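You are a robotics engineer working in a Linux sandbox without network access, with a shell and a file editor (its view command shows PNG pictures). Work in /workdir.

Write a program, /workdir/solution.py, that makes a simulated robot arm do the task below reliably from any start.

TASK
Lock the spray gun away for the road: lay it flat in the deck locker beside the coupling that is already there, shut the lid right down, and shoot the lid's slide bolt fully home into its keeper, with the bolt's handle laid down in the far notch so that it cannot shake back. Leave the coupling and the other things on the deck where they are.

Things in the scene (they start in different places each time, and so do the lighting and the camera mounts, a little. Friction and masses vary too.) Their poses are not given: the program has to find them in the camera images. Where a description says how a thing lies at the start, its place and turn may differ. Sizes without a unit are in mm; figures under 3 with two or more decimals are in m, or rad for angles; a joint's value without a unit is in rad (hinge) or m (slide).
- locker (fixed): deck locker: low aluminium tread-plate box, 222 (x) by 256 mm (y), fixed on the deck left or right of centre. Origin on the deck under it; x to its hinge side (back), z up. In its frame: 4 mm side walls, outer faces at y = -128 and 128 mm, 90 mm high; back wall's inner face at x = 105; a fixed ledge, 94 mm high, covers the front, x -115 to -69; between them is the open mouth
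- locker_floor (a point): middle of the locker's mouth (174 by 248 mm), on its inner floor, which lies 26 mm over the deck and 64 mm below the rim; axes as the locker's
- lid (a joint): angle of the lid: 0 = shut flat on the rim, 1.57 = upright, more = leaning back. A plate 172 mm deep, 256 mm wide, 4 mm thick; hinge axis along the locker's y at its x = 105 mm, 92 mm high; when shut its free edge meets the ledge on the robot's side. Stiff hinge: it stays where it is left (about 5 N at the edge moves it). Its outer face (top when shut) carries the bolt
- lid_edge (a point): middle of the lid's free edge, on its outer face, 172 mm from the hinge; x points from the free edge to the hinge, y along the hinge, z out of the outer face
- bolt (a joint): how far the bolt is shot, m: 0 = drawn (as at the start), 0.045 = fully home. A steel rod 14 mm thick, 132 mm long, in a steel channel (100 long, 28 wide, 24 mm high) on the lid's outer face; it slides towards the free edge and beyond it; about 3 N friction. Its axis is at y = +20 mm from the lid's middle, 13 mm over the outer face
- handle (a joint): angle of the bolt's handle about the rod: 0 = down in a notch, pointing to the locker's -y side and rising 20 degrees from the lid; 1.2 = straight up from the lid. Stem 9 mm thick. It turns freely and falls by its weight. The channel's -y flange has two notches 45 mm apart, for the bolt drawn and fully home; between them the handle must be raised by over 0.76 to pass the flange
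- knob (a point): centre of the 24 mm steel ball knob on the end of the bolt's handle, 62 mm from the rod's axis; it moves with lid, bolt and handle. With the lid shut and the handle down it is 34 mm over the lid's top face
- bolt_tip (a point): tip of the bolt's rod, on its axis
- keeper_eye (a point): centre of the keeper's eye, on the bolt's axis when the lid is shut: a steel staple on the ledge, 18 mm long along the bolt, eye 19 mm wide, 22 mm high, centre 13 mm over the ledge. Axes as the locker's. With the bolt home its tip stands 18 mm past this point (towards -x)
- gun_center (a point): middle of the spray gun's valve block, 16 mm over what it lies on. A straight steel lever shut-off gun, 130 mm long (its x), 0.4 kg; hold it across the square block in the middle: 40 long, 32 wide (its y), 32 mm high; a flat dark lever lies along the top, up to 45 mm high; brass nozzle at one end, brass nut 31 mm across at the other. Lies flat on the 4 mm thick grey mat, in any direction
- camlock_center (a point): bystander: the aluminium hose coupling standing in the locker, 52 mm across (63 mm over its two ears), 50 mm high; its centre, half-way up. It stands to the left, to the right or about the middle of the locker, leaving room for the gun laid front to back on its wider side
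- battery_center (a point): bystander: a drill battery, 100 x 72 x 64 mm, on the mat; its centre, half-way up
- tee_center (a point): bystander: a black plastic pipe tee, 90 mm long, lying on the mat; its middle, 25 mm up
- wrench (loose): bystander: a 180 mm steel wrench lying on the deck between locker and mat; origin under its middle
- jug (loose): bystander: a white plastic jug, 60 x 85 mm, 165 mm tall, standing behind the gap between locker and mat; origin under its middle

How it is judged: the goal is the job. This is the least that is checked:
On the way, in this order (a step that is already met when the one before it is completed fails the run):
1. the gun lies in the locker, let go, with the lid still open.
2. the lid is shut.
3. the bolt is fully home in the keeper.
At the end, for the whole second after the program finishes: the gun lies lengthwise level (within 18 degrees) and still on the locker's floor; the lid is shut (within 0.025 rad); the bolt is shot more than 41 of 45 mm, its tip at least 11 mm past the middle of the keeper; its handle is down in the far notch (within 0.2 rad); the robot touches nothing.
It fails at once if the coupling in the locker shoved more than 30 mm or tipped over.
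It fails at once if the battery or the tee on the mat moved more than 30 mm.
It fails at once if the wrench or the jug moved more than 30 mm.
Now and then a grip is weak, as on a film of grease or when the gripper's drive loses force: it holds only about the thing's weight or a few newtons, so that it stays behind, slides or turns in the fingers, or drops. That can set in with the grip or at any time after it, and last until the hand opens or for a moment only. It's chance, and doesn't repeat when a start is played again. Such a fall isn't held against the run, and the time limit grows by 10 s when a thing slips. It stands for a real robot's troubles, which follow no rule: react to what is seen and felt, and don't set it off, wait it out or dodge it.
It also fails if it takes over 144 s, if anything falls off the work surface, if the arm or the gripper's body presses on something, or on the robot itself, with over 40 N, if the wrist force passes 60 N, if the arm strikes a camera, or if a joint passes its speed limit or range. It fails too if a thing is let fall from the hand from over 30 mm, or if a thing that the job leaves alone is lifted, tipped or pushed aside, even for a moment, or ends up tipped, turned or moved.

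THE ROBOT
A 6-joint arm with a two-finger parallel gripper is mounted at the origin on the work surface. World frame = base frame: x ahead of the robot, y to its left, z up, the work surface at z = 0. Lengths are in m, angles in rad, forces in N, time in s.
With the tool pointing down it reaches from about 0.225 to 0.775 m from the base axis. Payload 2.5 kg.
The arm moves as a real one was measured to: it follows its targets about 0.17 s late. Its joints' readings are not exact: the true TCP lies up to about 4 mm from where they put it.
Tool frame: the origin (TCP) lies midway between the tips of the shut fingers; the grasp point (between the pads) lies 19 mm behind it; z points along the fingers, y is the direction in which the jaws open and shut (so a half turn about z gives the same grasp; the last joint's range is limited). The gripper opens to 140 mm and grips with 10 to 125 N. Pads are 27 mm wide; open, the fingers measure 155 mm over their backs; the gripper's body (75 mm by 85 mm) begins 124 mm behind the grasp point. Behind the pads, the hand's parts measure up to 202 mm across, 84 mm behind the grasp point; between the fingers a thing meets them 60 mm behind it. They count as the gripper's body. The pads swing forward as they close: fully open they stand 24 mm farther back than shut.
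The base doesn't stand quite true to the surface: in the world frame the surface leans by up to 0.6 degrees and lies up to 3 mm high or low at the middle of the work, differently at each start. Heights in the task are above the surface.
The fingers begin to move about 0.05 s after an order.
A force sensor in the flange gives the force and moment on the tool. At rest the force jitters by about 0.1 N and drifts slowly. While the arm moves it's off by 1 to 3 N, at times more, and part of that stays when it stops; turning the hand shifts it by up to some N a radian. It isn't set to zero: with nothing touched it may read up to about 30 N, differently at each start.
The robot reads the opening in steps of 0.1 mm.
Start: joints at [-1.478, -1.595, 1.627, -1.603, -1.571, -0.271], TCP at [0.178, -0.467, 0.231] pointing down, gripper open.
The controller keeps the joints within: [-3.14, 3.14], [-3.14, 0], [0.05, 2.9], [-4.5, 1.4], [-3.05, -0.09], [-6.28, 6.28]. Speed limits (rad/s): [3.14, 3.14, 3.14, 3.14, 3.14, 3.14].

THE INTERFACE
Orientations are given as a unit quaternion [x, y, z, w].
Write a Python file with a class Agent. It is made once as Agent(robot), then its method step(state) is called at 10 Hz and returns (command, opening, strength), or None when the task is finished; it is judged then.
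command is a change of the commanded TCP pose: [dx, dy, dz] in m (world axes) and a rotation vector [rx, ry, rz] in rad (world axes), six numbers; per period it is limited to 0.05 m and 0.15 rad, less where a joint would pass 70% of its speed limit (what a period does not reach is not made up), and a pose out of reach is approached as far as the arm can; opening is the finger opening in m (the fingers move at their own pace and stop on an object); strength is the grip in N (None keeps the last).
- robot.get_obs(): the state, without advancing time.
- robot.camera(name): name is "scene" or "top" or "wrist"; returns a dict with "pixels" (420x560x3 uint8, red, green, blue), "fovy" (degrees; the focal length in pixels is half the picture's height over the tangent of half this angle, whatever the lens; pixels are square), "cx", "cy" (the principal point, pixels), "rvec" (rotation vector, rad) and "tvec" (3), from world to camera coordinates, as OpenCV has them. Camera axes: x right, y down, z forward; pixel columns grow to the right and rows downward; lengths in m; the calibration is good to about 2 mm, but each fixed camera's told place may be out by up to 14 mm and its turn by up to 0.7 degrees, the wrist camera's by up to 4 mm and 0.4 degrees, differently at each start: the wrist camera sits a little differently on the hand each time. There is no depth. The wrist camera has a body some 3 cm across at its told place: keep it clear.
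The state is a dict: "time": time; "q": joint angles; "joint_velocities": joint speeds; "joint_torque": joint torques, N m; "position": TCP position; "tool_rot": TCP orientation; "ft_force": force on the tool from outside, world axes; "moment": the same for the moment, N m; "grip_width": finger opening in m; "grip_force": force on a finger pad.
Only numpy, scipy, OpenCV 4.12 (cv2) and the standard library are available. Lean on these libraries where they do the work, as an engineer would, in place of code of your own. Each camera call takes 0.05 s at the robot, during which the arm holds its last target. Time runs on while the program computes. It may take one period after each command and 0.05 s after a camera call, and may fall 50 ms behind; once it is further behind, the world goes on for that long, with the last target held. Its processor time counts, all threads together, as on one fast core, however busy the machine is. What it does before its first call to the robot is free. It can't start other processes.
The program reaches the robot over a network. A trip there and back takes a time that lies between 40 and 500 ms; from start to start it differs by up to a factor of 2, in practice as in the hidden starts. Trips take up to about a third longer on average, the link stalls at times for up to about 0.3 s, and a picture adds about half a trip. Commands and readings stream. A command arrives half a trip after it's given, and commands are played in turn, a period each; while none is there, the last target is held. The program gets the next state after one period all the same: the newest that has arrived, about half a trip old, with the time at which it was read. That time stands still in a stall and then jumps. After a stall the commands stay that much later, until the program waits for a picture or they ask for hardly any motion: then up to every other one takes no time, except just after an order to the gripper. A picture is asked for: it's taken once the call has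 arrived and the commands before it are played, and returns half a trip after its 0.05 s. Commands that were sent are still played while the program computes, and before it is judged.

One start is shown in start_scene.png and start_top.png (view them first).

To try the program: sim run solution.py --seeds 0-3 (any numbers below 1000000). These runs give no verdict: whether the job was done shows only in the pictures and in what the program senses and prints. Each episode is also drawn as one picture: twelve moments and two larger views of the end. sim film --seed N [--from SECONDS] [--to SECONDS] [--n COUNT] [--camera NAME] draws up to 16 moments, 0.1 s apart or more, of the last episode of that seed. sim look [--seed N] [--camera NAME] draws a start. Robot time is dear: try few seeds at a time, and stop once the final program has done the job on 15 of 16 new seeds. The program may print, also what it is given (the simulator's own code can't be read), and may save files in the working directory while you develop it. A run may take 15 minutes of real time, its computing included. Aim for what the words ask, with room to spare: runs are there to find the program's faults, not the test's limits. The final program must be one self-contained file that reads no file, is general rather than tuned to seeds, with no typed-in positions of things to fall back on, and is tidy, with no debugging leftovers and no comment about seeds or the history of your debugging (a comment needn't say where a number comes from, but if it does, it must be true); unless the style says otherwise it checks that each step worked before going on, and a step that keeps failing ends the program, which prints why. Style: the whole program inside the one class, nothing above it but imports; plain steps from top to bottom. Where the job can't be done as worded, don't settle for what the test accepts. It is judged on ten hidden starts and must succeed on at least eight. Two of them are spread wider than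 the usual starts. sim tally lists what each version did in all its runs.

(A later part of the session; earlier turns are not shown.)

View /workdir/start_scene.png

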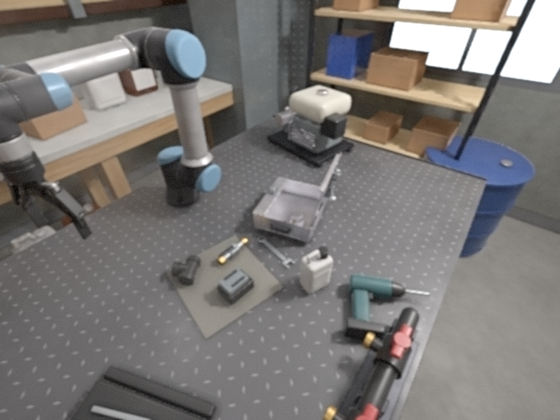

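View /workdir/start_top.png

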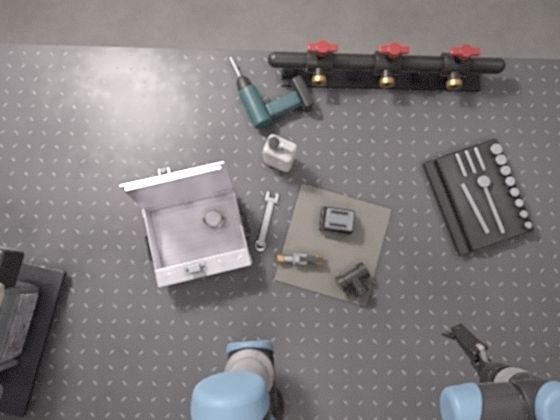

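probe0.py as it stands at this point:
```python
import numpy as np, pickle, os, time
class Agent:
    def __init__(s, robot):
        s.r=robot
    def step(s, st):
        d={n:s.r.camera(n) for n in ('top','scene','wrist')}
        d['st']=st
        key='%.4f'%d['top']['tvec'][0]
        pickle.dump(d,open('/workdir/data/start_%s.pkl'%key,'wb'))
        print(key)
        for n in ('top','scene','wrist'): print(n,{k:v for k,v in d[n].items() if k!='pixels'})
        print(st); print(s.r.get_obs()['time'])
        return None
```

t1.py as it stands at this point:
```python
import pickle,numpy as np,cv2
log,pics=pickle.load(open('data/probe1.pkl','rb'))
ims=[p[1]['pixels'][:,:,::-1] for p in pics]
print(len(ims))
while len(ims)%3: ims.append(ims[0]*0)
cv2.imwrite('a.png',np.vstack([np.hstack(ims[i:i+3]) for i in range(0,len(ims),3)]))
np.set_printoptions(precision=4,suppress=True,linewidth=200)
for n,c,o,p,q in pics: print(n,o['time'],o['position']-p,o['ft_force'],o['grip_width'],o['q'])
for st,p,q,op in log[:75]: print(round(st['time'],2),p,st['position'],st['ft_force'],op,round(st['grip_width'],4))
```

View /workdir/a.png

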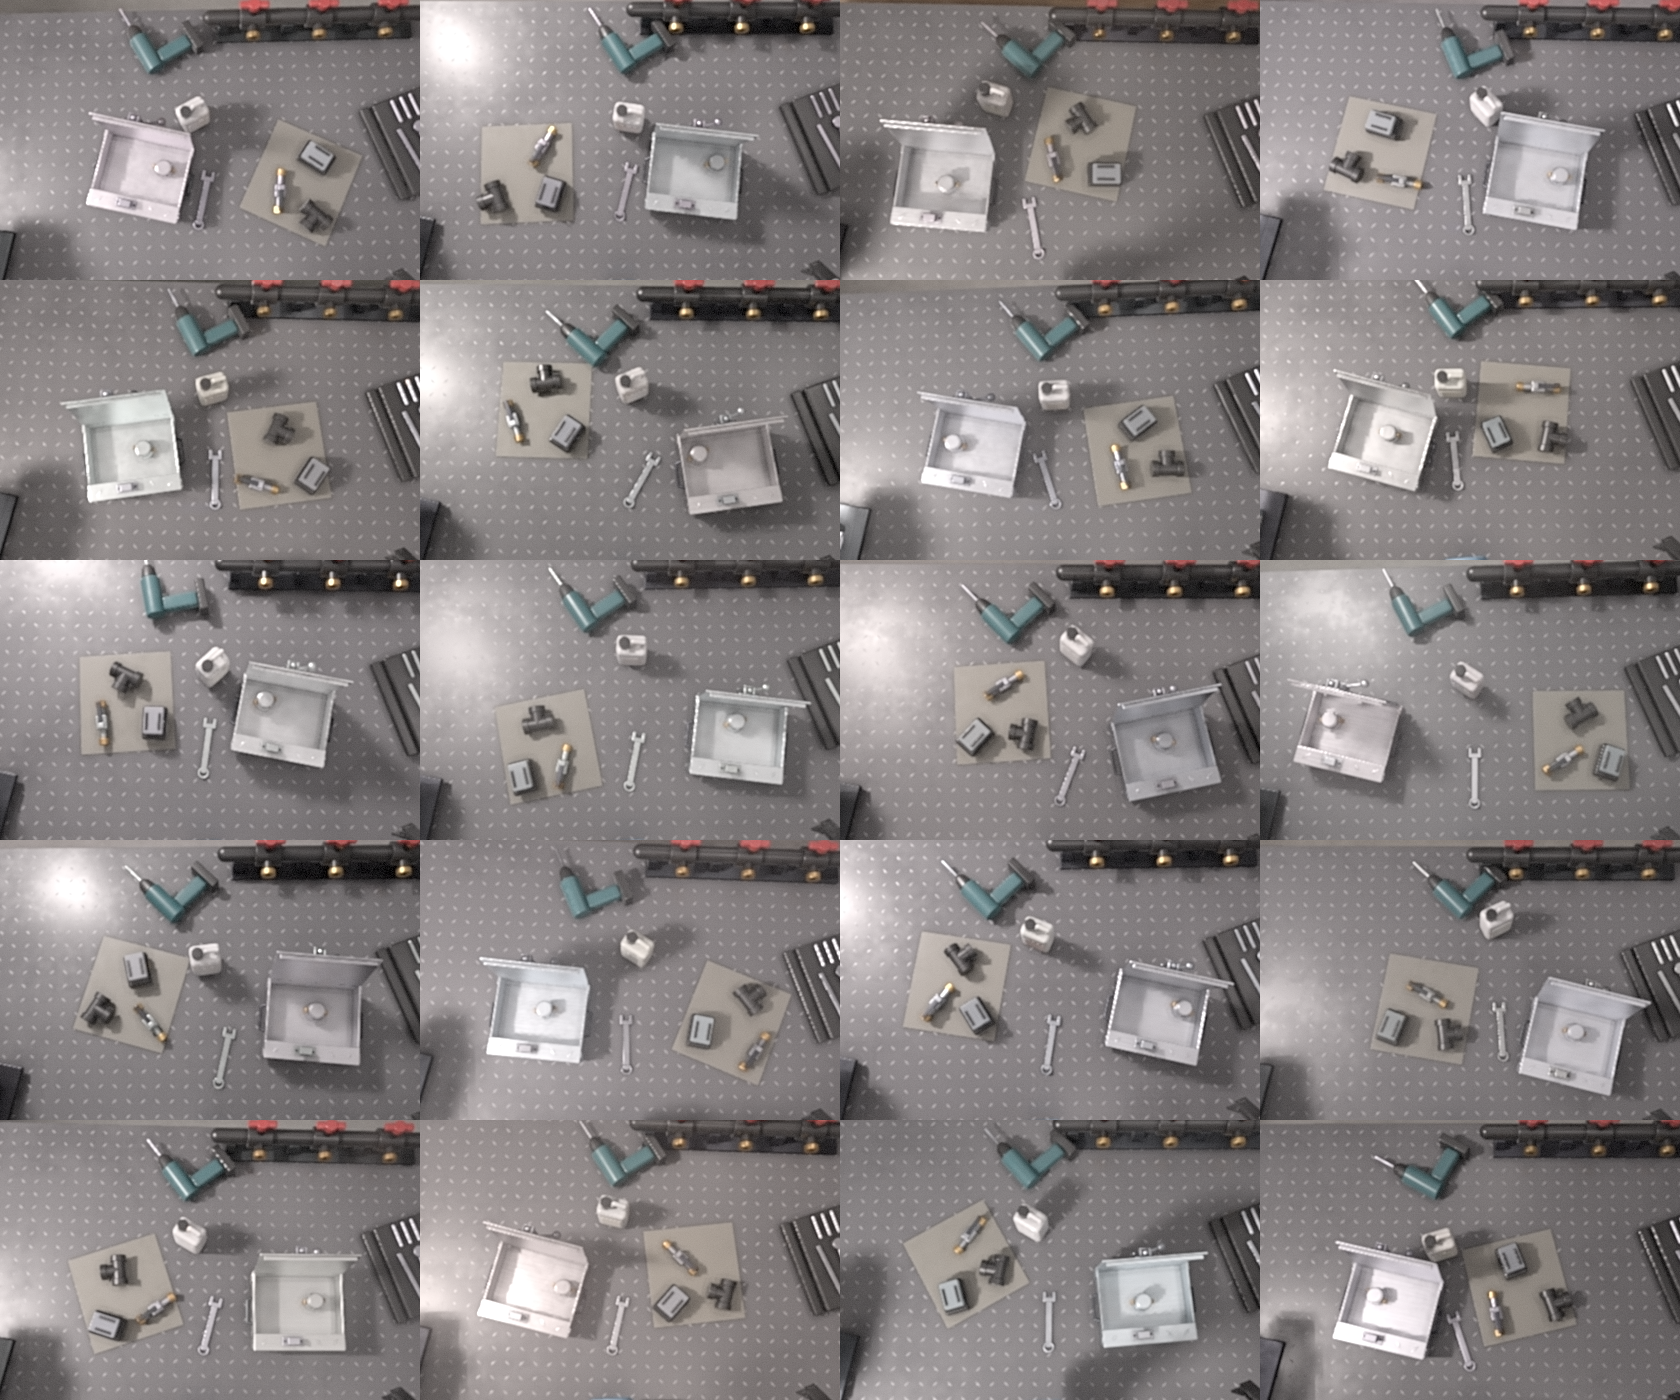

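```bash
cd /workdir; cat > v1.py <<'E'
import pickle,numpy as np,cv2,time,glob
from scipy.spatial.transform import Rotation as R
d=pickle.load(open('data/start_-0.0307.pkl','rb'))['top']
Rc=R.from_rotvec(d['rvec']).as_matrix();C=-Rc.T@d['tvec'];f=210/np.tan(np.radians(d['fovy']/2));cc=np.array([d['cx'],d['cy']])
def proj(p):
    c=(p-C)@Rc.T;return c[...,:2]/c[...,2:]*f+cc
def rect(img,o,yaw,half,res):
    n=int(half/res);c,s=np.cos(yaw),np.sin(yaw)
    A=np.array([[c*res,-s*res,0],[s*res,c*res,0],[0,0,0]]);A[:,2]=o-C-A[:,:2]@[n,n]
    H=np.array([[f,0,cc[0]],[0,f,cc[1]],[0,0,1]])@Rc@A
    return cv2.warpPerspective(img,H,(2*n+1,2*n+1),flags=cv2.INTER_LINEAR|cv2.WARP_INVERSE_MAP,borderMode=cv2.BORDER_REPLICATE)
def locker(im):
    g=np.log(im.astype(np.float32).mean(2)+10);res=.004;best=[]
    for yaw in np.radians(np.arange(-44,45,2)):
        r=rect(g,np.array([.52,0,.092]),yaw,.6,res)
        gx=np.sqrt(np.minimum(abs(cv2.blur(cv2.Sobel(r,-1,1,0)/8,(1,21))),.08));gy=np.sqrt(np.minimum(abs(cv2.blur(cv2.Sobel(r,-1,0,1)/8,(21,1))),.08))
        gx=cv2.dilate(gx,np.ones((1,2)));gy=cv2.dilate(gy,np.ones((3,1)))
        at=lambda a,x,y:np.roll(a,(-round(y/res),-round(x/res)),(0,1))
        s=sum(at(gx,x,y) for x in(-.115,-.069) for y in(-.085,0,.085))+sum(at(gy,x,y) for x in(-.072,-.005,.06) for y in(-.128,.128))
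        s=s-sum(at(gx,-.135,y) for y in (-.085,0,.085))*.5-sum(at(gy,-.16,y) for y in (-.128,.128))*.5
        n=len(s)//2;ys,xs=(np.mgrid[:len(s),:len(s)]-n)*res;c,sn=np.cos(yaw),np.sin(yaw)
        X=.52+c*xs-sn*ys;Y=sn*xs+c*ys
        s[(X<.28)|(X>.78)|(abs(Y)>.48)]=0
        for k in range(2):
            i=np.unravel_index(s.argmax(),s.shape);best.append((s[i],X[i],Y[i],yaw));s[np.hypot(X-X[i],Y-Y[i])<.035]=0
    best.sort(reverse=True);b=best[0]
    return b,[q for q in best if np.hypot(q[1]-b[1],q[2]-b[2])>.035][0]
def brass(im):
    r,g,b=cv2.split(im.astype(np.float32))
    y=(np.minimum(r,1.35*g)-b)/(r+40)
    return np.clip(y-.17,0,.3)*(r>g)
def gun(im):
    br=brass(im);res=.003;r=cv2.GaussianBlur(rect(br,np.array([.52,0,.025]),0,.55,res),(0,0),2.2);best=[]
    for yaw in np.radians(np.arange(0,180,5)):
        dx,dy=round(.055*np.cos(yaw)/res),round(.055*np.sin(yaw)/res)
        s=np.sqrt(np.roll(r,(dy,dx),(0,1))*np.roll(r,(-dy,-dx),(0,1)))-r
        n=len(s)//2;ys,xs=(np.mgrid[:len(s),:len(s)]-n)*res;X=.52+xs;Y=ys
        s[np.hypot(X,Y)>.85]=0
        for k in range(2):
            i=np.unravel_index(s.argmax(),s.shape);best.append((s[i],X[i],Y[i],yaw));s[np.hypot(X-X[i],Y-Y[i])<.035]=0
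    best.sort(reverse=True);b=best[0]
    return b,[q for q in best if np.hypot(q[1]-b[1],q[2]-b[2])>.035][0]
out=[]
np.set_printoptions(precision=3,suppress=True)
for s in range(24):
    im=cv2.imread(f'data/top_{s}.png');t=time.time();b,b2=locker(im[:,:,::-1]);g,g2=gun(im[:,:,::-1]);print(s,np.array(b),np.array(b2),np.array(g),np.array(g2),round(time.time()-t,2))
    P=R.from_euler('z',b[3]).apply([[.105,.128,.092],[-.115,.128,.092],[-.115,-.128,.092],[.105,-.128,.092]])+[b[1],b[2],0]
    cv2.polylines(im,[proj(P).round().astype(np.int32)],False,(0,0,255))
    P=R.from_euler('z',g[3]).apply([[.065,0,.025],[-.065,0,.025]])+[g[1],g[2],0]
    cv2.polylines(im,[proj(P).round().astype(np.int32)],False,(0,255,0))
    out.append(im[120:340,80:480])
cv2.imwrite('a.png',np.vstack([np.hstack(out[i:i+4]) for i in range(0,24,4)]))
E
python3 v1.py
```

View /workdir/a.png

```text
0 [ 3.184  0.446  0.279 -0.279] [ 2.631  0.407  0.303 -0.279] [ 0.044  0.625 -0.225  1.571] [ 0.     0.658 -0.237  1.571] 0.54
1 [ 2.941  0.523 -0.144  0.244] [2.676 0.453 0.309 0.175] [0.041 0.421 0.24  2.88 ] [0.    0.409 0.273 2.88 ] 0.45
2 [ 3.009  0.553 -0.257 -0.105] [ 2.963  0.568  0.092 -0.209] [ 0.078  0.544 -0.207  2.531] [ 0.     0.556 -0.174  2.531] 0.42
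3 [ 2.945  0.432 -0.291 -0.07 ] [ 2.942  0.519  0.196 -0.349] [0.047 0.478 0.159 2.705] [0.    0.49  0.192 2.705] 0.41
4 [ 3.099  0.507  0.191 -0.209] [ 2.897  0.46  -0.262 -0.419] [ 0.038  0.46  -0.222  3.054] [ 0.001  0.472 -0.189  3.054] 0.42
5 [ 2.947  0.503 -0.195 -0.105] [ 2.852  0.451 -0.19  -0.209] [0.044 0.589 0.246 2.618] [0.    0.601 0.279 2.705] 0.39
6 [ 3.041  0.464  0.289 -0.07 ] [ 2.795  0.571 -0.091 -0.244] [ 0.048  0.553 -0.018  0.262] [ 0.     0.565 -0.051  0.262] 0.4
7 [ 3.13   0.485 -0.197 -0.175] [ 2.94   0.586  0.235 -0.209] [0.016 0.484 0.201 1.484] [0.    0.46  0.228 1.484] 0.43
8 [ 2.947  0.482 -0.209  0.105] [2.853 0.494 0.214 0.14 ] [ 0.036  0.418 -0.147  1.309] [ 0.     0.451 -0.159  1.309] 0.51
9 [ 2.891  0.468 -0.294  0.14 ] [ 2.772  0.41  -0.3    0.175] [0.035 0.61  0.336 0.262] [0.    0.622 0.369 0.262] 0.4
10 [ 3.184  0.515  0.21  -0.209] [ 2.807  0.496 -0.256  0.175] [ 0.029  0.472 -0.225  0.262] [ 0.001  0.472 -0.189  0.262] 0.49
11 [ 2.902  0.541  0.234 -0.244] [ 2.83   0.601 -0.154 -0.07 ] [ 0.06   0.712 -0.216  1.484] [ 0.     0.745 -0.228  1.484] 0.42
12 [ 2.92   0.55  -0.221 -0.175] [ 2.677  0.5   -0.208 -0.175] [0.049 0.544 0.309 0.087] [0.    0.556 0.342 0.   ] 0.41
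13 [ 2.943  0.455 -0.315 -0.105] [ 2.811  0.492 -0.315 -0.14 ] [0.024 0.412 0.183 2.967] [0.    0.4   0.216 3.054] 0.51
14 [ 2.924  0.456 -0.333  0.209] [ 2.714  0.406 -0.347  0.209] [0.058 0.655 0.129 2.182] [0.    0.688 0.141 2.269] 0.47
15 [ 3.037  0.508  0.333 -0.244] [ 2.835  0.464  0.341 -0.279] [ 0.049  0.436 -0.285  2.094] [ 0.     0.403 -0.297  2.094] 0.51
16 [ 2.886  0.541  0.217 -0.244] [ 2.794  0.488 -0.302 -0.105] [0.023 0.487 0.165 0.611] [0.    0.475 0.198 0.611] 0.62
17 [ 3.213  0.49   0.252 -0.105] [ 2.806  0.464 -0.288 -0.384] [ 0.066  0.403 -0.375  2.531] [ 0.     0.37  -0.387  2.531] 0.6
18 [ 2.918  0.457 -0.306 -0.14 ] [ 2.854  0.565  0.26  -0.14 ] [0.05  0.541 0.321 2.531] [0.    0.553 0.354 2.531] 0.49
19 [ 3.1    0.417 -0.296 -0.244] [ 2.686  0.501  0.121 -0.175] [0.022 0.565 0.123 1.134] [0.    0.598 0.111 1.134] 0.4
20 [ 2.894  0.461 -0.25   0.035] [2.756 0.493 0.225 0.279] [0.045 0.463 0.147 2.269] [0.    0.475 0.18  2.269] 0.41
21 [ 3.26   0.521  0.266 -0.279] [ 2.817  0.541 -0.199  0.105] [ 0.059  0.619 -0.159  0.698] [ 0.     0.607 -0.126  0.698] 0.4
22 [ 3.006  0.485 -0.277  0.105] [2.9   0.571 0.22  0.559] [0.062 0.688 0.234 2.443] [0.    0.721 0.246 2.443] 0.38
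23 [ 3.194  0.46   0.221 -0.244] [ 2.934  0.45   0.161 -0.314] [ 0.043  0.451 -0.087  0.087] [ 0.     0.463 -0.054  0.087] 0.38
```

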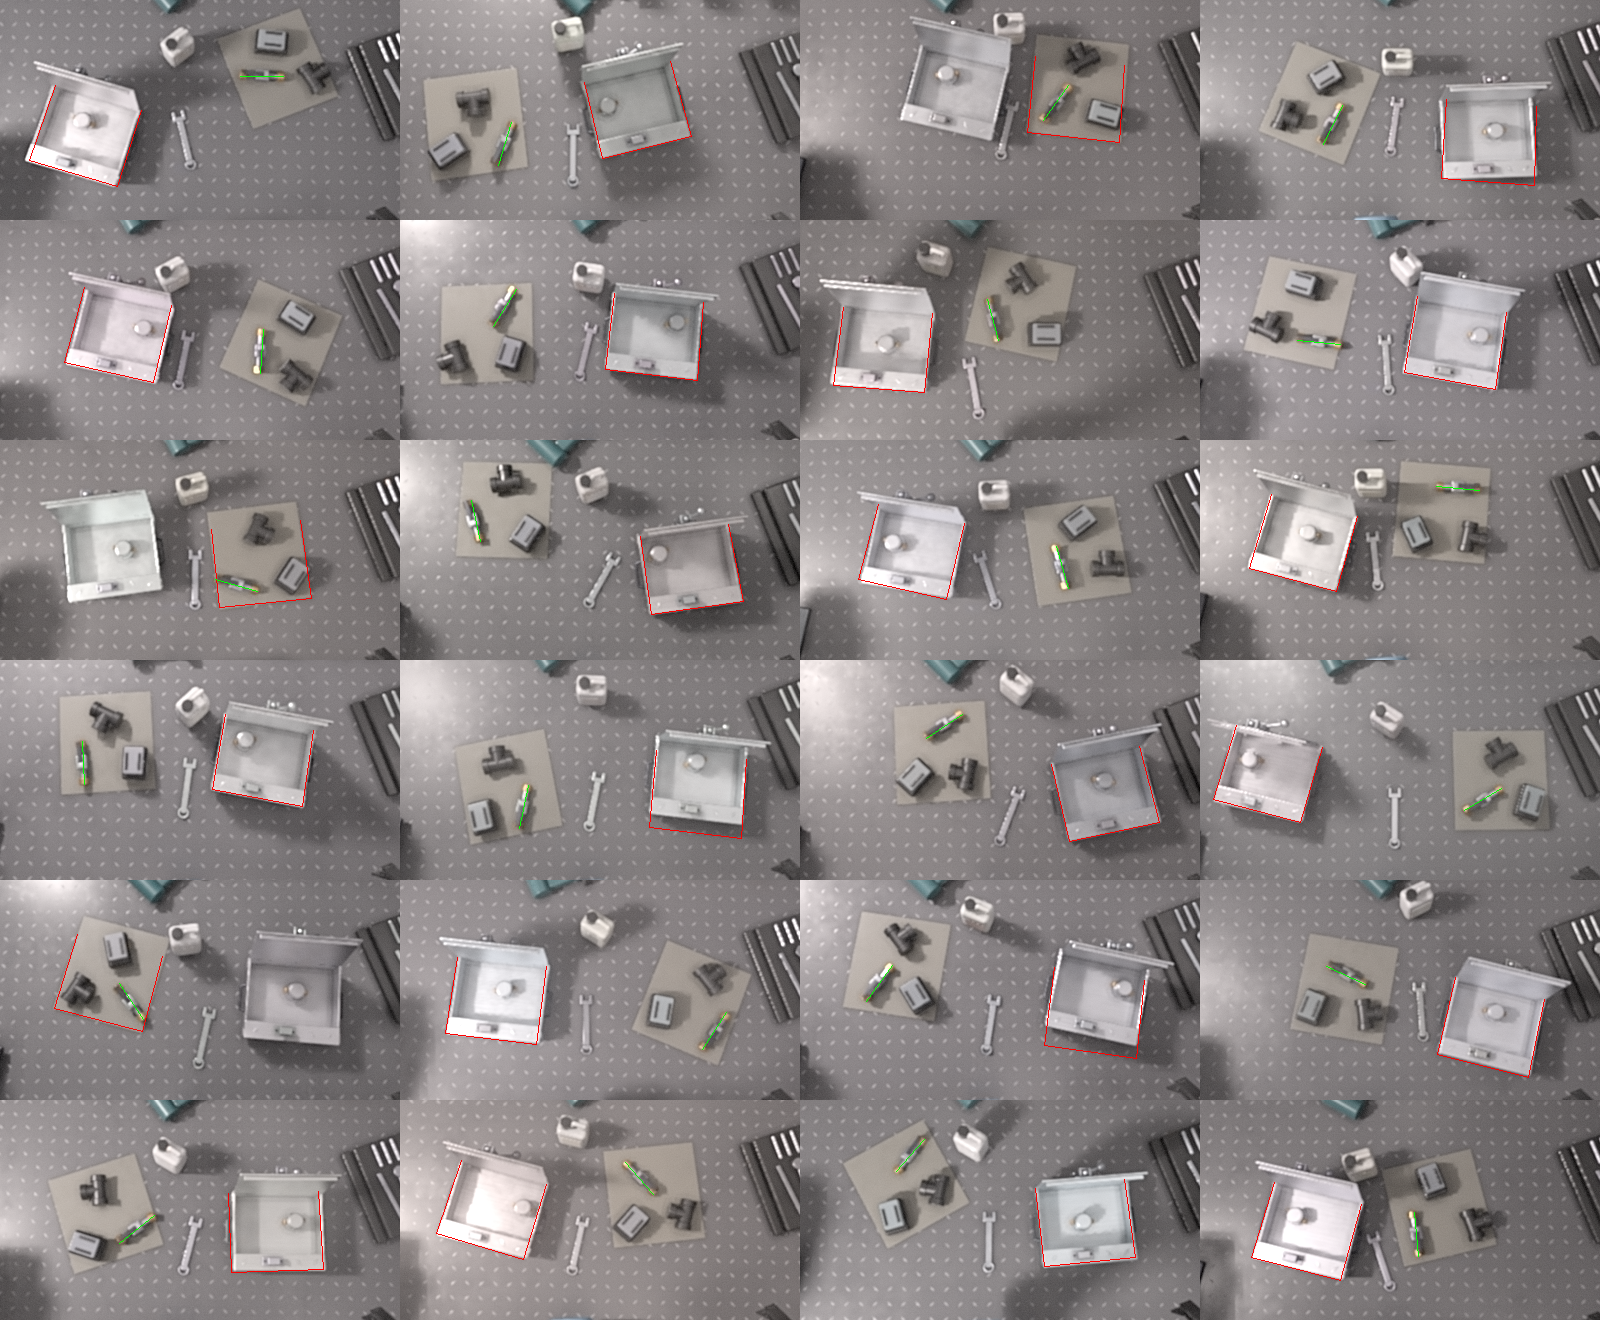

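```bash
cd /workdir; cat > solution.py <<'E'
import itertools
from types import SimpleNamespace

import cv2
import numpy as np
from scipy.ndimage import map_coordinates
from scipy.optimize import least_squares
from scipy.spatial import cKDTree
from scipy.spatial.transform import Rotation


class Agent:
    """Stows the spray gun in the deck locker, shuts the lid and shoots the bolt.

    The job is the generator `job`: every value it yields is one period's command.
    The tool always points down, so a pose is a position and a yaw (the heading of tool x).
    """

    # The locker, in its own frame (m).
    FRONT, LEDGE_BACK, HINGE_X, HALF_WIDTH = -0.115, -0.069, 0.105, 0.128
    FLOOR, RIM, HINGE_Z, TOP = 0.026, 0.090, 0.092, 0.094
    MOUTH_X, LID_DEPTH = 0.018, 0.172
    # The gun.
    GUN_AXIS, BRASS_OFFSET, MAT = 0.016, 0.055, 0.004
    # The hand.
    CAMERA_AHEAD, PAD_HALF, WIDE_OPEN = 0.071, 0.0135, 0.14
    # Fingertip heights that clear the open lid, and everything but the lid.
    OVER_LID, OVER_THINGS = 0.32, 0.20

    class Failed(Exception):
        """A step could not be done."""

    def __init__(self, robot):
        self.robot = robot
        self.state = None
        self.target = self.yaw = None
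        self.opening, self.strength = self.WIDE_OPEN, 25.0
        self.force_zero = np.zeros(3)
        self.mount = np.zeros(6)   # wrist camera's shift and turn from its told pose
        self.deck = np.zeros(3)    # deck plane: height at x = 0.5, slopes along x and y
        self.locker = None         # x, y, yaw
        self.plan = self.job()

    def step(self, state):
        self.state = state
        try:
            return next(self.plan), self.opening, self.strength
        except StopIteration:
            print("Done: gun stowed, lid shut, bolt home, handle down.")
        except self.Failed as why:
            print("Stopped:", why)
        return None

    # ------------------------------------------------------------------ the job

    def job(self):
        self.target, self.yaw = self.state["position"].copy(), self.measured_yaw(0.0)
        gun = self.survey_from_above()
        lid, coupling = yield from self.measure_locker()
        yield from self.stow_gun(gun, coupling)
        yield from self.shut_lid(lid)
        yield from self.shoot_bolt()

    def survey_from_above(self):
        """Places the locker roughly; returns the gun's rough position."""
        for _ in range(3):
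            top = self.picture("top")
            gun = self.find_gun(top, np.array([0.52, 0.0, 0.025]), 0.55, 0.003)
            if gun is not None:
                self.locker = self.find_locker([top], np.array([0.52, 0.0, 0.0]), 0.6, 0.8, 0.004, gun)
                return gun.mean(0)
        raise self.Failed("the top camera does not show the gun")

    def measure_locker(self):
        """Calibrates the wrist camera and places the locker; returns lid angle and coupling."""
        yield from self.move([*self.target[:2], self.OVER_LID], settle=False)
        for _ in range(2):
            views = []
            for x, y, turn in ((0.0, -0.05, -0.5), (-0.02, 0.0, -1.0), (0.0, 0.09, -1.0)):
                yaw = self.locker[2] + turn * np.pi
                yield from self.aim_camera(self.world([x, y, self.OVER_LID]), yaw)
                views.append(self.picture("wrist"))
            self.calibrate(views)
            self.locker = self.find_locker(views, self.locker, 0.24, 0.14, 0.002)
            if self.fit_locker(views):
                self.locker_views = views
                return self.find_lid(views), self.find_coupling(views)
        raise self.Failed("the locker's outline does not fit the wrist pictures")

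    def stow_gun(self, near, coupling):
        """Picks the gun up from wherever it lies until it is seen flat on the locker's floor."""
        side = -1.0 if coupling[1] > 0 else 1.0
        gap = (coupling[1] + side * 0.032, side * (self.HALF_WIDTH - 0.004))
        spot = np.array([self.MOUTH_X, gap[0] + side * min(abs(gap[1] - gap[0]) / 2, 0.055), self.FLOOR])
        for attempt in range(6):
            ends = yield from self.locate_gun(near)
            if self.is_stowed(ends):
                return
            if attempt == 5:
                break
            if (yield from self.pick_gun(ends)) and (yield from self.carry_gun(spot)):
                yield from self.lay_gun(spot)
            else:
                print("The gun did not stay in the hand; looking for it again.")
            near = self.state["position"].copy()
            self.opening = self.WIDE_OPEN
        raise self.Failed("the gun could not be laid in the locker")

    def locate_gun(self, near):
        """Returns the gun's two brass ends, triangulated from two wrist pictures."""
        for _ in range(3):
            inside = self.over_locker(near, 0.06)
            height = self.OVER_LID if inside else self.OVER_THINGS
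            yield from self.travel(self.within_reach([near[0] - 0.04, near[1], height]), self.locker[2] - np.pi)
            first = self.picture("wrist")
            rough = self.find_gun(first, np.array([*near[:2], self.support(near) + self.GUN_AXIS]), 0.25, 0.002)
            if rough is not None:
                middle, yaw = rough.mean(0), self.grasp_yaw(rough)
                inside = self.over_locker(middle, 0.06)
                goal = np.array([*middle[:2], self.OVER_LID if inside else self.OVER_THINGS - 0.02])
                if np.linalg.norm(goal[:2] + self.CAMERA_AHEAD * self.heading(yaw)[:2] - self.centre(first)[:2]) < 0.035:
                    goal -= 0.05 * self.heading(yaw)
                yield from self.travel(goal, yaw)
                second = self.picture("wrist")
                fine = self.find_gun(second, middle, 0.14, 0.001)
                if fine is not None:
                    return self.triangulate(first, rough, second, fine)
            yield from self.travel([0.2, np.copysign(0.42, near[1]), self.OVER_LID], self.yaw)
            rough = self.find_gun(self.picture("top"), np.array([0.52, 0.0, 0.025]), 0.55, 0.003)
            if rough is not None:
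                near = rough.mean(0)
        raise self.Failed("the gun is not to be seen")

    def is_stowed(self, ends):
        local = self.local(ends)
        return (self.over_locker(ends[0], -0.004) and self.over_locker(ends[1], -0.004)
                and local[:, 2].max() < self.FLOOR + self.GUN_AXIS + 0.024
                and abs(local[0, 2] - local[1, 2]) < 0.022)

    def pick_gun(self, ends):
        middle = ends.mean(0)
        base = self.support(middle)
        if middle[2] > base + self.GUN_AXIS + 0.015:
            base = middle[2] - self.GUN_AXIS - 0.004
        self.opening, self.strength = 0.058, 25.0
        yield from self.move([*middle[:2], self.target[2]], self.grasp_yaw(ends), settle=False)
        yield from self.move([*middle[:2], base + 0.075])
        yield from self.zero_force()
        yield from self.creep([*middle[:2], base + 0.009], 0.035, 8.0)
        self.gun_grip_height = self.target[2] - base
        yield from self.grip(0.0)
        held = self.holding_gun()
        if not held:
            yield from self.grip(0.058)
        yield from self.move([*middle[:2], self.OVER_THINGS], speed=0.2, settle=False)
        return held

    def carry_gun(self, spot):
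        above = self.world([*spot[:2], self.OVER_THINGS])
        yield from self.travel(above, self.locker[2] - np.pi, 0.25, lambda: not self.holding_gun())
        return self.holding_gun()

    def lay_gun(self, spot):
        """Lowers the gun until the floor takes its weight, lets go and rises."""
        down = self.world(spot + [0, 0, self.gun_grip_height])
        yield from self.move(down + [0, 0, 0.045], speed=0.2)
        yield from self.zero_force()
        if not (yield from self.creep(down + [0, 0, 0.005], 0.025, 9.0)):
            yield from self.creep(down - [0, 0, 0.005], 0.006, 4.0)
        yield from self.grip(0.052)
        yield from self.move([*down[:2], self.OVER_THINGS], settle=False)

    def shut_lid(self, angle):
        """Draws the lid over with the shut fingertips, then presses it onto the rim."""
        y = min((-0.08, 0.08), key=lambda y: np.linalg.norm(self.world([self.HINGE_X, y, 0.0])))
        radius = 0.145

        def tip(a):
            return self.world([self.HINGE_X - radius * np.cos(a) + 0.002 * np.sin(a) + self.PAD_HALF, y,
                               self.HINGE_Z + radius * np.sin(a) + 0.002 * np.cos(a)])

        self.opening, self.strength = 0.0, 60.0
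        start = max(angle, np.pi / 2) + 0.22
        yield from self.travel([*tip(start)[:2], self.OVER_LID], self.locker[2] - np.pi)
        yield from self.move(tip(start), speed=0.15)
        yield from self.zero_force()
        yield from self.follow([tip(a) for a in np.linspace(start, 0.09, 40)], 0.06,
                               stop=lambda: np.linalg.norm(self.force()) > 30)
        yield from self.settle()
        yield from self.creep(tip(0.0) - [0, 0, 0.012], 0.004, 18.0)
        yield from self.move(self.target + [0, 0, 0.08], speed=0.2, settle=False)

    def shoot_bolt(self):
        self.opening = self.WIDE_OPEN
        for x, y, z, turn in ((-0.02, 0.0, 0.22, -1), (-0.03, -0.02, 0.17, -0.5), (-0.03, 0.05, 0.17, -0.5)):
            yield from self.aim_camera(self.world([x, y, z]), self.locker[2] + turn * np.pi)
            self.picture("wrist")

    # ------------------------------------------------------------------ places

    def deck_height(self, p):
        return self.deck[0] + self.deck[1] * (p[0] - 0.5) + self.deck[2] * p[1]

    def frame(self, pose):
        """Rotation and origin of a frame that stands on the deck at (x, y, yaw)."""
        turn = Rotation.from_rotvec([self.deck[2], -self.deck[1], 0]) * Rotation.from_euler("z", pose[2])
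        return turn.as_matrix(), np.array([pose[0], pose[1], self.deck_height(pose)])

    def world(self, points, pose=None):
        turn, origin = self.frame(self.locker if pose is None else pose)
        return np.asarray(points) @ turn.T + origin

    def local(self, points):
        turn, origin = self.frame(self.locker)
        return (np.asarray(points) - origin) @ turn

    def over_locker(self, p, margin):
        x, y, _ = self.local(p)
        return self.FRONT - margin < x < self.HINGE_X + 2 * margin and abs(y) < self.HALF_WIDTH + margin

    def support(self, p):
        """Height of the locker's floor or of the mat under a point."""
        return self.deck_height(p) + (self.FLOOR if self.over_locker(p, 0.0) else self.MAT)

    def grasp_yaw(self, ends):
        """The yaw along the gun that is nearest to the yaw at which it is laid down."""
        along = ends[1] - ends[0]
        off = np.arctan2(along[1], along[0]) - self.locker[2]
        return self.locker[2] - np.pi + (off + np.pi / 2) % np.pi - np.pi / 2

    @staticmethod
    def heading(yaw):
        return np.array([np.cos(yaw), np.sin(yaw), 0.0])

    @staticmethod
    def within_reach(p):
        radius = np.hypot(p[0], p[1])
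        scale = np.clip(radius, 0.27, 0.71 if p[2] > 0.25 else 0.77) / radius
        return np.array([p[0] * scale, p[1] * scale, p[2]])

    # ------------------------------------------------------------------ moving and feeling

    def measured_yaw(self, near):
        x_axis = Rotation.from_quat(self.state["tool_rot"]).apply([1, 0, 0])
        return near + (np.arctan2(x_axis[1], x_axis[0]) - near + np.pi) % (2 * np.pi) - np.pi

    def command(self, position, yaw=None):
        yaw = self.yaw if yaw is None else yaw
        change = np.array([*(position - self.target), 0.0, 0.0, yaw - self.yaw])
        self.target, self.yaw = np.array(position, float), yaw
        return change

    def wait(self, periods):
        for _ in range(periods):
            yield np.zeros(6)

    def follow(self, points, speed, yaw=None, stop=lambda: False):
        """Runs along a polyline, starting and ending gently; returns whether `stop` cut it short."""
        path = np.vstack([self.target, points])
        run = np.r_[0, np.cumsum(np.linalg.norm(np.diff(path, axis=0), axis=1) + 1e-9)]
        first_yaw = self.yaw
        turn = 0.0 if yaw is None else yaw - first_yaw
        seconds = max(run[-1] / speed, abs(turn) / 1.2, (abs(turn) + run[-1] / 0.35) / 1.9)
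        ramp = int(np.clip(np.sqrt(run[-1] + 0.2 * abs(turn)) * 12, 1, 6))
        pace = np.convolve(np.ones(int(seconds * 10) + 1), np.ones(ramp))
        for share in np.cumsum(pace) / pace.sum():
            if stop():
                return True
            point = np.array([np.interp(share * run[-1], run, axis) for axis in path.T])
            yield self.command(point, first_yaw + share * turn)
        return False

    def settle(self):
        """Waits until the arm has played all commands and stands still."""
        for _ in range(16):
            arrived = (np.linalg.norm(self.state["position"] - self.target) < 0.001
                       and abs(self.measured_yaw(self.yaw) - self.yaw) < 0.005)
            if arrived and np.abs(self.state["joint_velocities"]).max() < 0.02:
                return True
            yield np.zeros(6)
        return False

    def move(self, position, yaw=None, speed=0.35, settle=True):
        yield from self.follow([position], speed, yaw)
        if settle:
            yield from self.arrive()

    def arrive(self):
        """Settles in free space, and makes up for anything that the controller has cut off."""
        goal, yaw = self.target, self.yaw
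        for _ in range(2):
            if (yield from self.settle()) or (yield from self.settle()):
                return
            self.target, self.yaw = self.state["position"].copy(), self.measured_yaw(yaw)
            yield from self.follow([goal], 0.1, yaw)
        raise self.Failed(f"the arm does not reach {np.round(goal, 3)}")

    def travel(self, goal, yaw, speed=0.35, stop=lambda: False):
        """Goes to a pose by way of a height that clears everything, passing in front of or over the lid."""
        goal = np.array(goal, float)
        start, end = self.local(self.target), self.local(goal)
        height = max(self.target[2], goal[2], self.OVER_THINGS - 0.02)
        corners = []
        if height < self.OVER_LID - 0.01:
            def near_lid(points):
                line = np.vstack([np.linspace(a, b, 20) for a, b in zip(points, points[1:])])
                return np.any((line[:, 0] > self.MOUTH_X + 0.005) & (line[:, 0] < 0.28) & (abs(line[:, 1]) < 0.21))
            if near_lid([start, end]):
                corners = [np.array([0.0, np.copysign(0.23, start[1]), 0.0])]
                if near_lid([start, *corners, end]):
                    corners, height = [], self.OVER_LID
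        route = [self.target, *(self.world(c) for c in corners), goal]
        if height > self.target[2] + 0.03:
            yield from self.follow([[*self.target[:2], height]], speed)
        cut = yield from self.follow([[*p[:2], height] for p in route[1:]], speed, yaw, stop)
        if not cut and height > goal[2]:
            yield from self.follow([goal], speed)
        yield from self.arrive()

    def aim_camera(self, above, yaw):
        """Brings the wrist camera over a point, with the fingertips at that point's height."""
        yield from self.move(self.within_reach(above - self.CAMERA_AHEAD * self.heading(yaw)), yaw)

    def zero_force(self):
        readings = []
        for _ in range(3):
            yield np.zeros(6)
            readings.append(self.state["ft_force"])
        self.force_zero = np.mean(readings, axis=0)

    def force(self):
        return self.state["ft_force"] - self.force_zero

    def creep(self, goal, speed, limit):
        """Goes straight on until the opposing force passes `limit`; returns whether it did."""
        goal = np.array(goal, float)
        way = (goal - self.target) / np.linalg.norm(goal - self.target)
        for _ in range(int(np.linalg.norm(goal - self.target) / speed * 20) + 20):
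            if -self.force() @ way > limit:
                yield self.command(self.target - way * max((self.target - self.state["position"]) @ way, 0.0))
                return True
            left, lead = (goal - self.target) @ way, (self.target - self.state["position"]) @ way
            if left < 1e-6 and lead < 0.0005:
                break
            yield self.command(self.target + way * (min(left, speed / 10) if lead < speed * 0.7 else 0.0))
        return False

    def grip(self, opening):
        """Orders an opening and waits until the fingers have moved and stand still."""
        self.opening = opening
        first = last = self.state
        for period in range(25):
            yield np.zeros(6)
            width = self.state["grip_width"]
            if self.state["time"] - last["time"] > 0.15:
                begun = abs(width - first["grip_width"]) > 0.002 or period > 12
                if begun and abs(width - last["grip_width"]) < 0.0004:
                    return
                last = self.state
            if abs(width - opening) < 0.0005:
                return

    def holding_gun(self):
        return 0.008 < self.state["grip_width"] < 0.052

    # ------------------------------------------------------------------ cameras

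    def picture(self, name):
        shot = self.robot.camera(name)
        turn = Rotation.from_rotvec(shot["rvec"]).as_matrix()
        rgb = shot["pixels"].astype(np.float32)
        focal = rgb.shape[0] / 2 / np.tan(np.radians(shot["fovy"]) / 2)
        matrix = np.array([[focal, 0, shot["cx"]], [0, focal, shot["cy"]], [0, 0, 1]])
        return SimpleNamespace(wrist=name == "wrist", rgb=rgb, grey=np.log(rgb.mean(2) + 10), matrix=matrix,
                               turn=turn, place=-turn.T @ shot["tvec"])

    def centre(self, view):
        return view.place + view.wrist * (view.turn.T @ self.mount[:3])

    def projection(self, view):
        """The matrix that takes an offset from the camera's centre to homogeneous pixels."""
        return view.matrix @ Rotation.from_rotvec(-self.mount[3:] * view.wrist).as_matrix() @ view.turn

    def project(self, view, points):
        pixels = (points - self.centre(view)) @ self.projection(view).T
        return pixels[..., :2] / pixels[..., 2:]

    def plan_view(self, view, image, middle, yaw, half, cell):
        """Resamples an image on a level square about `middle`; columns run along the heading `yaw`."""
        n = round(half / cell)
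        axes = cell * np.c_[self.heading(yaw), self.heading(yaw + np.pi / 2)]
        warp = self.projection(view) @ np.c_[axes, middle - self.centre(view) - axes @ [n, n]]
        flat = cv2.warpPerspective(image, warp, (2 * n + 1, 2 * n + 1), flags=cv2.INTER_LINEAR | cv2.WARP_INVERSE_MAP,
                                   borderMode=cv2.BORDER_REPLICATE)
        ticks = np.arange(-n, n + 1)
        return flat, [middle[k] + axes[k, 0] * ticks + axes[k, 1] * ticks[:, None] for k in (0, 1)]

    @staticmethod
    def sample(image, pixels):
        return map_coordinates(image, [pixels[..., 1], pixels[..., 0]], order=1, mode="nearest")

    @staticmethod
    def tread_marks(view):
        """Pixel centres of the deck's small bright tread marks."""
        grey = view.rgb.mean(2)
        ground = cv2.medianBlur(grey.astype(np.uint8), 15).astype(np.float32)
        relief = cv2.GaussianBlur(grey, (0, 0), 0.7) - ground
        _, labels, boxes, _ = cv2.connectedComponentsWithStats((relief > 8).astype(np.uint8))
        marks = []
        for label, (x, y, w, h, area) in enumerate(boxes):
            if 6 <= area <= 150 and x > 3 and y > 3 and x + w < grey.shape[1] - 3 and y + h < grey.shape[0] - 3:
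                box = np.s_[y - 3:y + h + 3, x - 3:x + w + 3]
                if np.ptp(ground[box]) <= 14 and relief[box].min() > -8:
                    m = cv2.moments((relief[box] - 7) * (labels[box] == label))
                    marks.append([x - 3 + m["m10"] / m["m00"], y - 3 + m["m01"] / m["m00"], 1.0])
        return np.reshape(marks, (-1, 3))

    def calibrate(self, views):
        """Finds the camera mount and deck plane that make the tread marks of all views coincide."""
        marks = [self.tread_marks(view) for view in views]
        spread = np.array([0.003] * 3 + [0.005] * 3 + [0.004] + [0.007] * 2)

        def on_deck(scaled):
            self.mount, self.deck = np.split(scaled * spread, [6])
            points = []
            for view, pixels in zip(views, marks):
                eye, rays = self.centre(view), pixels @ np.linalg.inv(self.projection(view)).T
                reach = (self.deck_height(eye) - eye[2]) / (rays[:, 2] - rays[:, :2] @ self.deck[1:])
                points.append(eye[:2] + rays[:, :2] * reach[:, None])
            return points

        def mismatch(scaled, pairs):
            points = on_deck(scaled)
            return np.concatenate([scaled, *((points[i][a] - points[j][b]).ravel() / 0.0005 for i, a, j, b in pairs)])

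        scaled = np.zeros(9)
        for gate in (0.014, 0.008, 0.004, 0.002):
            points, pairs = on_deck(scaled), []
            for i, j in itertools.combinations(range(len(views)), 2):
                distance, nearest = cKDTree(points[j]).query(points[i])
                pairs.append((i, distance < gate, j, nearest[distance < gate]))
            scaled = least_squares(mismatch, scaled, loss="soft_l1", args=(pairs,), max_nfev=15).x
        on_deck(scaled)
        return min(len(b) for _, _, _, b in pairs)

    def find_locker(self, views, guess, half, yaw_range, cell, gun=None):
        """The pose (x, y, yaw) at which the ledge and the side walls lie on the strongest edges."""
        middle = np.array([*guess[:2], self.deck_height(guess) + self.HINGE_Z])
        length, best = round(0.08 / cell) | 1, (-np.inf, None)

        def at(image, x, y):
            return np.roll(image, (-round(y / cell), -round(x / cell)), (0, 1))

        def edge(slope):
            """Favours an edge that is brighter on the locker's side."""
            return np.sqrt(np.minimum(np.maximum(slope, -0.25 * slope), 0.1))

        for yaw in guess[2] + np.arange(-yaw_range, yaw_range + 1e-6, 9 * cell):
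            score = 0.0
            for view in views:
                flat, (x, y) = self.plan_view(view, view.grey, middle, yaw, half, cell)
                flat = cv2.GaussianBlur(flat, (0, 0), 0.8)
                along_x = cv2.blur(cv2.Sobel(flat, -1, 1, 0) / 8, (1, length))
                along_y = cv2.blur(cv2.Sobel(flat, -1, 0, 1) / 8, (length, 1))
                front, back, right, left = edge(along_x), edge(-along_x), edge(along_y), edge(-along_y)
                for s in (-0.085, 0.0, 0.085):
                    score = score + at(front, self.FRONT, s) + 0.6 * at(back, self.LEDGE_BACK, s)
                for s in (-0.072, -0.005, 0.06):
                    score = score + at(right, s, -self.HALF_WIDTH) + at(left, s, self.HALF_WIDTH)
            allowed = np.hypot(x - middle[0], y - middle[1]) < half - 0.15
            if gun is not None:
                allowed &= (np.hypot(x - gun[:, 0].mean(), y - gun[:, 1].mean()) > 0.21) & (x > 0.28) & (x < 0.75)
            peak = np.argmax(score * allowed)
            if score.flat[peak] > best[0]:
                best = score.flat[peak], np.array([x.flat[peak], y.flat[peak], yaw])
        return best[1]

    def fit_locker(self, views):
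        """Refines the locker's pose on its front and side outlines; returns whether they fit."""
        across, along = np.linspace(-0.12, 0.12, 25), np.linspace(-0.11, 0.07, 19)
        points = np.array([[self.FRONT, y, self.TOP] for y in across]
                          + [[x, s * self.HALF_WIDTH, self.TOP if x < self.LEDGE_BACK else self.RIM]
                             for s in (-1, 1) for x in along])
        inward = np.array([[1.0, 0, 0]] * len(across) + [[0, -s, 0] for s in (-1, 1) for _ in along])
        for reach in (0.005, 0.003):
            steps = np.linspace(-reach, reach, 41)
            found = []
            for view in views:
                rays = self.world(points[:, None] + inward[:, None] * steps[:, None])
                slope = (self.sample(view.grey, self.project(view, rays + 0.0007 * (self.world(inward) - self.world([0, 0, 0]))[:, None]))
                         - self.sample(view.grey, self.project(view, rays - 0.0007 * (self.world(inward) - self.world([0, 0, 0]))[:, None])))
                peak = np.maximum(slope, -0.4 * slope).argmax(1)
                rows = np.arange(len(points))
                good = (peak > 0) & (peak < len(steps) - 1) & (abs(slope[rows, peak]) > 0.03)
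                found.append((rays[rows, peak][good], points[good], inward[good]))
            seen, model, normal = (np.vstack(part) for part in zip(*found))

            def misfit(pose):
                turn, origin = self.frame(pose)
                return (((seen - origin) @ turn - model) * normal).sum(1) / 0.001

            fit = least_squares(misfit, self.locker, loss="soft_l1", x_scale=[1, 1, 10])
            self.locker = fit.x
        self.fit_info = [(np.sum((normal @ n > 0.5) & (abs(fit.fun) < 2)), np.median(fit.fun[normal @ n > 0.5]).round(2)) for n in ([1, 0, 0], [0, 1, 0], [0, -1, 0])]
        return all(np.sum((normal @ n > 0.5) & (abs(fit.fun) < 2.0)) > 15 for n in ([1, 0, 0], [0, 1, 0], [0, -1, 0]))

    def find_lid(self, views):
        """The angle at which the open lid's free edge and sides lie on the strongest edges."""
        angles = np.arange(1.2, 2.3, 0.005)[:, None]

        def lid_points(radius, y):
            x, z = self.HINGE_X - radius * np.cos(angles), self.HINGE_Z + radius * np.sin(angles)
            return self.world(np.stack(np.broadcast_arrays(x + 0.002 * np.sin(angles), y, z), -1))

        score = 0.0
        for view in views:
            gradient = [cv2.Sobel(view.grey, -1, 1, 0) / 8, cv2.Sobel(view.grey, -1, 0, 1) / 8]
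            lines = [(self.LID_DEPTH, np.linspace(y, y + 0.06, 15)) for y in (-0.12, -0.06, 0.0, 0.06)]
            lines += [(np.linspace(r, r + 0.07, 15), y) for r in (0.03, 0.10) for y in (-self.HALF_WIDTH, self.HALF_WIDTH)]
            for line in lines:
                pixels = self.project(view, lid_points(*line))
                way = pixels[:, -1] - pixels[:, 0]
                way /= np.linalg.norm(way, axis=1, keepdims=True)
                gx, gy = (self.sample(g, pixels) for g in gradient)
                score = score + np.sqrt(np.minimum(abs(np.median(gx * way[:, 1:] - gy * way[:, :1], axis=1)), 0.1))
        return angles[score.argmax(), 0]

    def find_coupling(self, views):
        """The coupling's place in the locker, from the round edges of its top."""
        cell, score = 0.001, 0.0
        middle = self.world([self.MOUTH_X, 0.0, self.FLOOR + 0.05])
        for view in views:
            flat, (x, y) = self.plan_view(view, cv2.GaussianBlur(view.grey, (0, 0), 0.6), middle, self.locker[2], 0.14, cell)
            gx, gy = cv2.Sobel(flat, -1, 1, 0), cv2.Sobel(flat, -1, 0, 1)
            size = np.hypot(gx, gy)
            for a in np.arange(0, 2 * np.pi, np.pi / 16):
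                radial = (gx * np.cos(a) + gy * np.sin(a)) ** 2 - (gy * np.cos(a) - gx * np.sin(a)) ** 2
                shift = -np.round(0.022 / cell * np.array([np.sin(a), np.cos(a)])).astype(int)
                score = score + np.roll(radial / (size ** 2 + 0.08 ** 2), shift, (0, 1))
        n = len(score) // 2
        inside = np.s_[n - 100:n + 101, n - 62:n + 63]
        peak = cv2.GaussianBlur(score, (0, 0), 1.0)[inside].argmax()
        self.coupling_score = score[inside].flat[peak] / 32 / len(views)
        return self.local([x[inside].flat[peak], y[inside].flat[peak], middle[2]])

    def find_gun(self, view, middle, half, cell):
        """The gun's two brass ends as they appear at the height of `middle`, or None."""
        red, green, blue = cv2.split(view.rgb)
        brass = np.clip((np.minimum(red, 1.35 * green) - blue) / (red + 40) - 0.17, 0, 0.15) * (red > green)
        brass[[0, -1]] = brass[:, [0, -1]] = 0
        flat, (x, y) = self.plan_view(view, brass, middle, 0.0, half, cell)
        soft = cv2.GaussianBlur(flat, (0, 0), 0.008 / cell)
        soft[np.hypot(x, y) > 0.85] = 0
        peaks = np.flatnonzero((soft == cv2.dilate(soft, np.ones((7, 7)))) & (soft > 0.004))
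        blobs = []
        for peak in peaks[np.argsort(-soft.flat[peaks])][:12]:
            spot = np.array([x.flat[peak], y.flat[peak], middle[2]])
            for _ in range(3):
                weight = flat * (np.hypot(x - spot[0], y - spot[1]) < 0.026)
                spot[:2] = np.average(x, weights=weight), np.average(y, weights=weight)
            blobs.append((weight.sum() * cell ** 2, spot))
        pairs = [(min(a, b), p, q) for (a, p), (b, q) in itertools.combinations(blobs, 2)
                 if 0.8 < np.linalg.norm(p - q) / (2 * self.BRASS_OFFSET) < 1.35]
        return np.array(max(pairs, key=lambda pair: pair[0])[1:]) if pairs else None

    def triangulate(self, first, first_ends, second, second_ends):
        if (first_ends[1] - first_ends[0]) @ (second_ends[1] - second_ends[0]) < 0:
            first_ends = first_ends[::-1]
        cameras = [self.projection(v) @ np.c_[np.eye(3), -self.centre(v)] for v in (first, second)]
        ends = cv2.triangulatePoints(*cameras, self.project(first, first_ends).T, self.project(second, second_ends).T)
        return (ends[:3] / ends[3]).T
E
cat > harness.txt <<'E'


import pickle, os
Base = Agent
class Agent(Base):
    def __init__(s, robot):
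        s._log=[]; s._pics=[]; s._notes=[]; s._stage=''; s._hook()
        Base.__init__(s, robot)
        np.set_printoptions(precision=4,suppress=True,linewidth=200)
    def _hook(s):
        import inspect
        for name in ('survey_from_above','calibrate','find_locker','fit_locker','find_lid','find_coupling','find_gun','triangulate','is_stowed','find_knob','find_handle','lid_gap','bolt_state'):
            if hasattr(s,name):
                def mk(f,name):
                    def g(*a,**k):
                        r=f(*a,**k)
                        x={'calibrate':lambda:(s.mount,s.deck),'fit_locker':lambda:(s.locker,getattr(s,'fit_info',0)),'find_coupling':lambda:getattr(s,'coupling_score',0),'triangulate':lambda:(s.local(r),s.support(r.mean(0)))}.get(name,lambda:'')()
                        s._notes.append('%.1f %s %s %s'%(s.state['time'],name,str(r).replace('\n',''),str(x).replace('\n','')));return r
                    return g
                setattr(s,name,mk(getattr(s,name),name))
    def picture(s,name):
        v=Base.picture(s,name)
        s._pics.append(dict(rgb=v.rgb.astype(np.uint8),wrist=v.wrist,matrix=v.matrix,turn=v.turn,place=v.place,t=s.state['time'],stage=s._where()))
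        return v
    def _where(s):
        g=s.plan;n=[]
        while g is not None and hasattr(g,'gi_code'):
            n.append(g.gi_code.co_name);g=g.gi_yieldfrom
        return '/'.join(n[1:])
    def step(s,st):
        try: r=Base.step(s,st)
        except Exception:
            import traceback; print(traceback.format_exc()); r=None
        s._log.append((st,s.target.copy(),s.yaw,s.opening,s.force_zero.copy(),s._where()))
        if r is None:
            key=len([f for f in os.listdir('/workdir/data') if f.startswith('run_')])
            key='%03d_%d'%(key,int(abs(s._pics[0]['place'][0])*1e6)%1000)
            pickle.dump(dict(log=s._log,pics=s._pics,notes=s._notes,mount=s.mount,deck=s.deck,locker=s.locker),open('/workdir/data/run_%s.pkl'%key,'wb'))
            print('saved',key)
        return r
E
cat > off.py <<'E'
import pickle,glob,numpy as np,cv2,time
from types import SimpleNamespace as NS
from scipy.spatial.transform import Rotation as R
from solution import Agent
np.set_printoptions(precision=4,suppress=True,linewidth=200)
class Fake:
    def camera(s,n): return s.c
def view(c,name):
    f=Fake();f.c=c;return Agent(f).picture(name)
def load(k):
    d=pickle.load(open(sorted(glob.glob('data/run_%03d*'%k))[0],'rb'))
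    a=Agent(None);a.mount,a.deck,a.locker=d['mount'],d['deck'],d['locker']
    V=[]
    for p in d['pics']:
        rgb=p['rgb'].astype(np.float32);V.append(NS(**{**p,'rgb':rgb,'grey':np.log(rgb.mean(2)+10)}))
    return d,a,V
def sheet(ims,n=3,name='a.png'):
    ims=[np.ascontiguousarray(np.clip(i,0,255).astype(np.uint8)[:,:,::-1]) for i in ims]
    while len(ims)%n: ims.append(ims[0]*0)
    cv2.imwrite(name,np.vstack([np.hstack(ims[i:i+n]) for i in range(0,len(ims),n)]))
E
cat > t2.py <<'E'
from off import *
c=pickle.load(open('data/start_-0.0307.pkl','rb'))['top']
for s in range(24):
    c['pixels']=cv2.imread(f'data/top_{s}.png')[:,:,::-1];f=Fake();f.c=c;a=Agent(f);t=time.time();g=a.survey_from_above();print(s,g,a.locker,round(time.time()-t,2))
log,pics=pickle.load(open('data/probe1.pkl','rb'))
V=[view(pics[i][1],'wrist') for i in (8,10,11)]
a=Agent(None);t=time.time();print(a.calibrate(V),a.mount,a.deck,time.time()-t)
a.locker=a.find_locker(V,np.array([.42,.26,-.2]),.24,.14,.002);print(a.locker,time.time()-t)
print(a.fit_locker(V),a.locker,a.fit_info,a.find_lid(V),a.find_coupling(V),a.coupling_score,time.time()-t)
G=[view(pics[i][1],'wrist') for i in (1,7)]
e=[a.find_gun(g,np.array([.62,-.22,.02]),.14,.001) for g in G];print(e,a.triangulate(G[0],e[0],G[1],e[1]),a.support([.62,-.22,0]),time.time()-t)
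E
OMP_NUM_THREADS=1 python3 t2.py
```

```text
0 [ 0.6247 -0.2264  0.025 ] [ 0.4455  0.2904 -0.296 ] 0.36
1 [0.4198 0.2396 0.025 ] [ 0.5218 -0.1397  0.244 ] 0.38
2 [ 0.5442 -0.207   0.025 ] [ 0.5677  0.0835 -0.224 ] 0.39
3 [0.4802 0.1616 0.025 ] [ 0.4399 -0.2824  0.028 ] 0.4
4 [ 0.4599 -0.2179  0.025 ] [ 0.5006  0.1849 -0.224 ] 0.35
5 [0.5894 0.2474 0.025 ] [ 0.5057 -0.1916 -0.116 ] 0.38
6 [ 0.5538 -0.0185  0.025 ] [ 0.4647  0.2907 -0.044 ] 0.37
Traceback (most recent call last):
  File "/workdir/t2.py", line 4, in <module>
    c['pixels']=cv2.imread(f'data/top_{s}.png')[:,:,::-1];f=Fake();f.c=c;a=Agent(f);t=time.time();g=a.survey_from_above();print(s,g,a.locker,round(time.time()-t,2))
                                                                                                    ~~~~~~~~~~~~~~~~~~~^^
  File "/workdir/solution.py", line 72, in survey_from_above
    raise self.Failed("the top camera does not show the gun")
solution.Agent.Failed: the top camera does not show the gun
```

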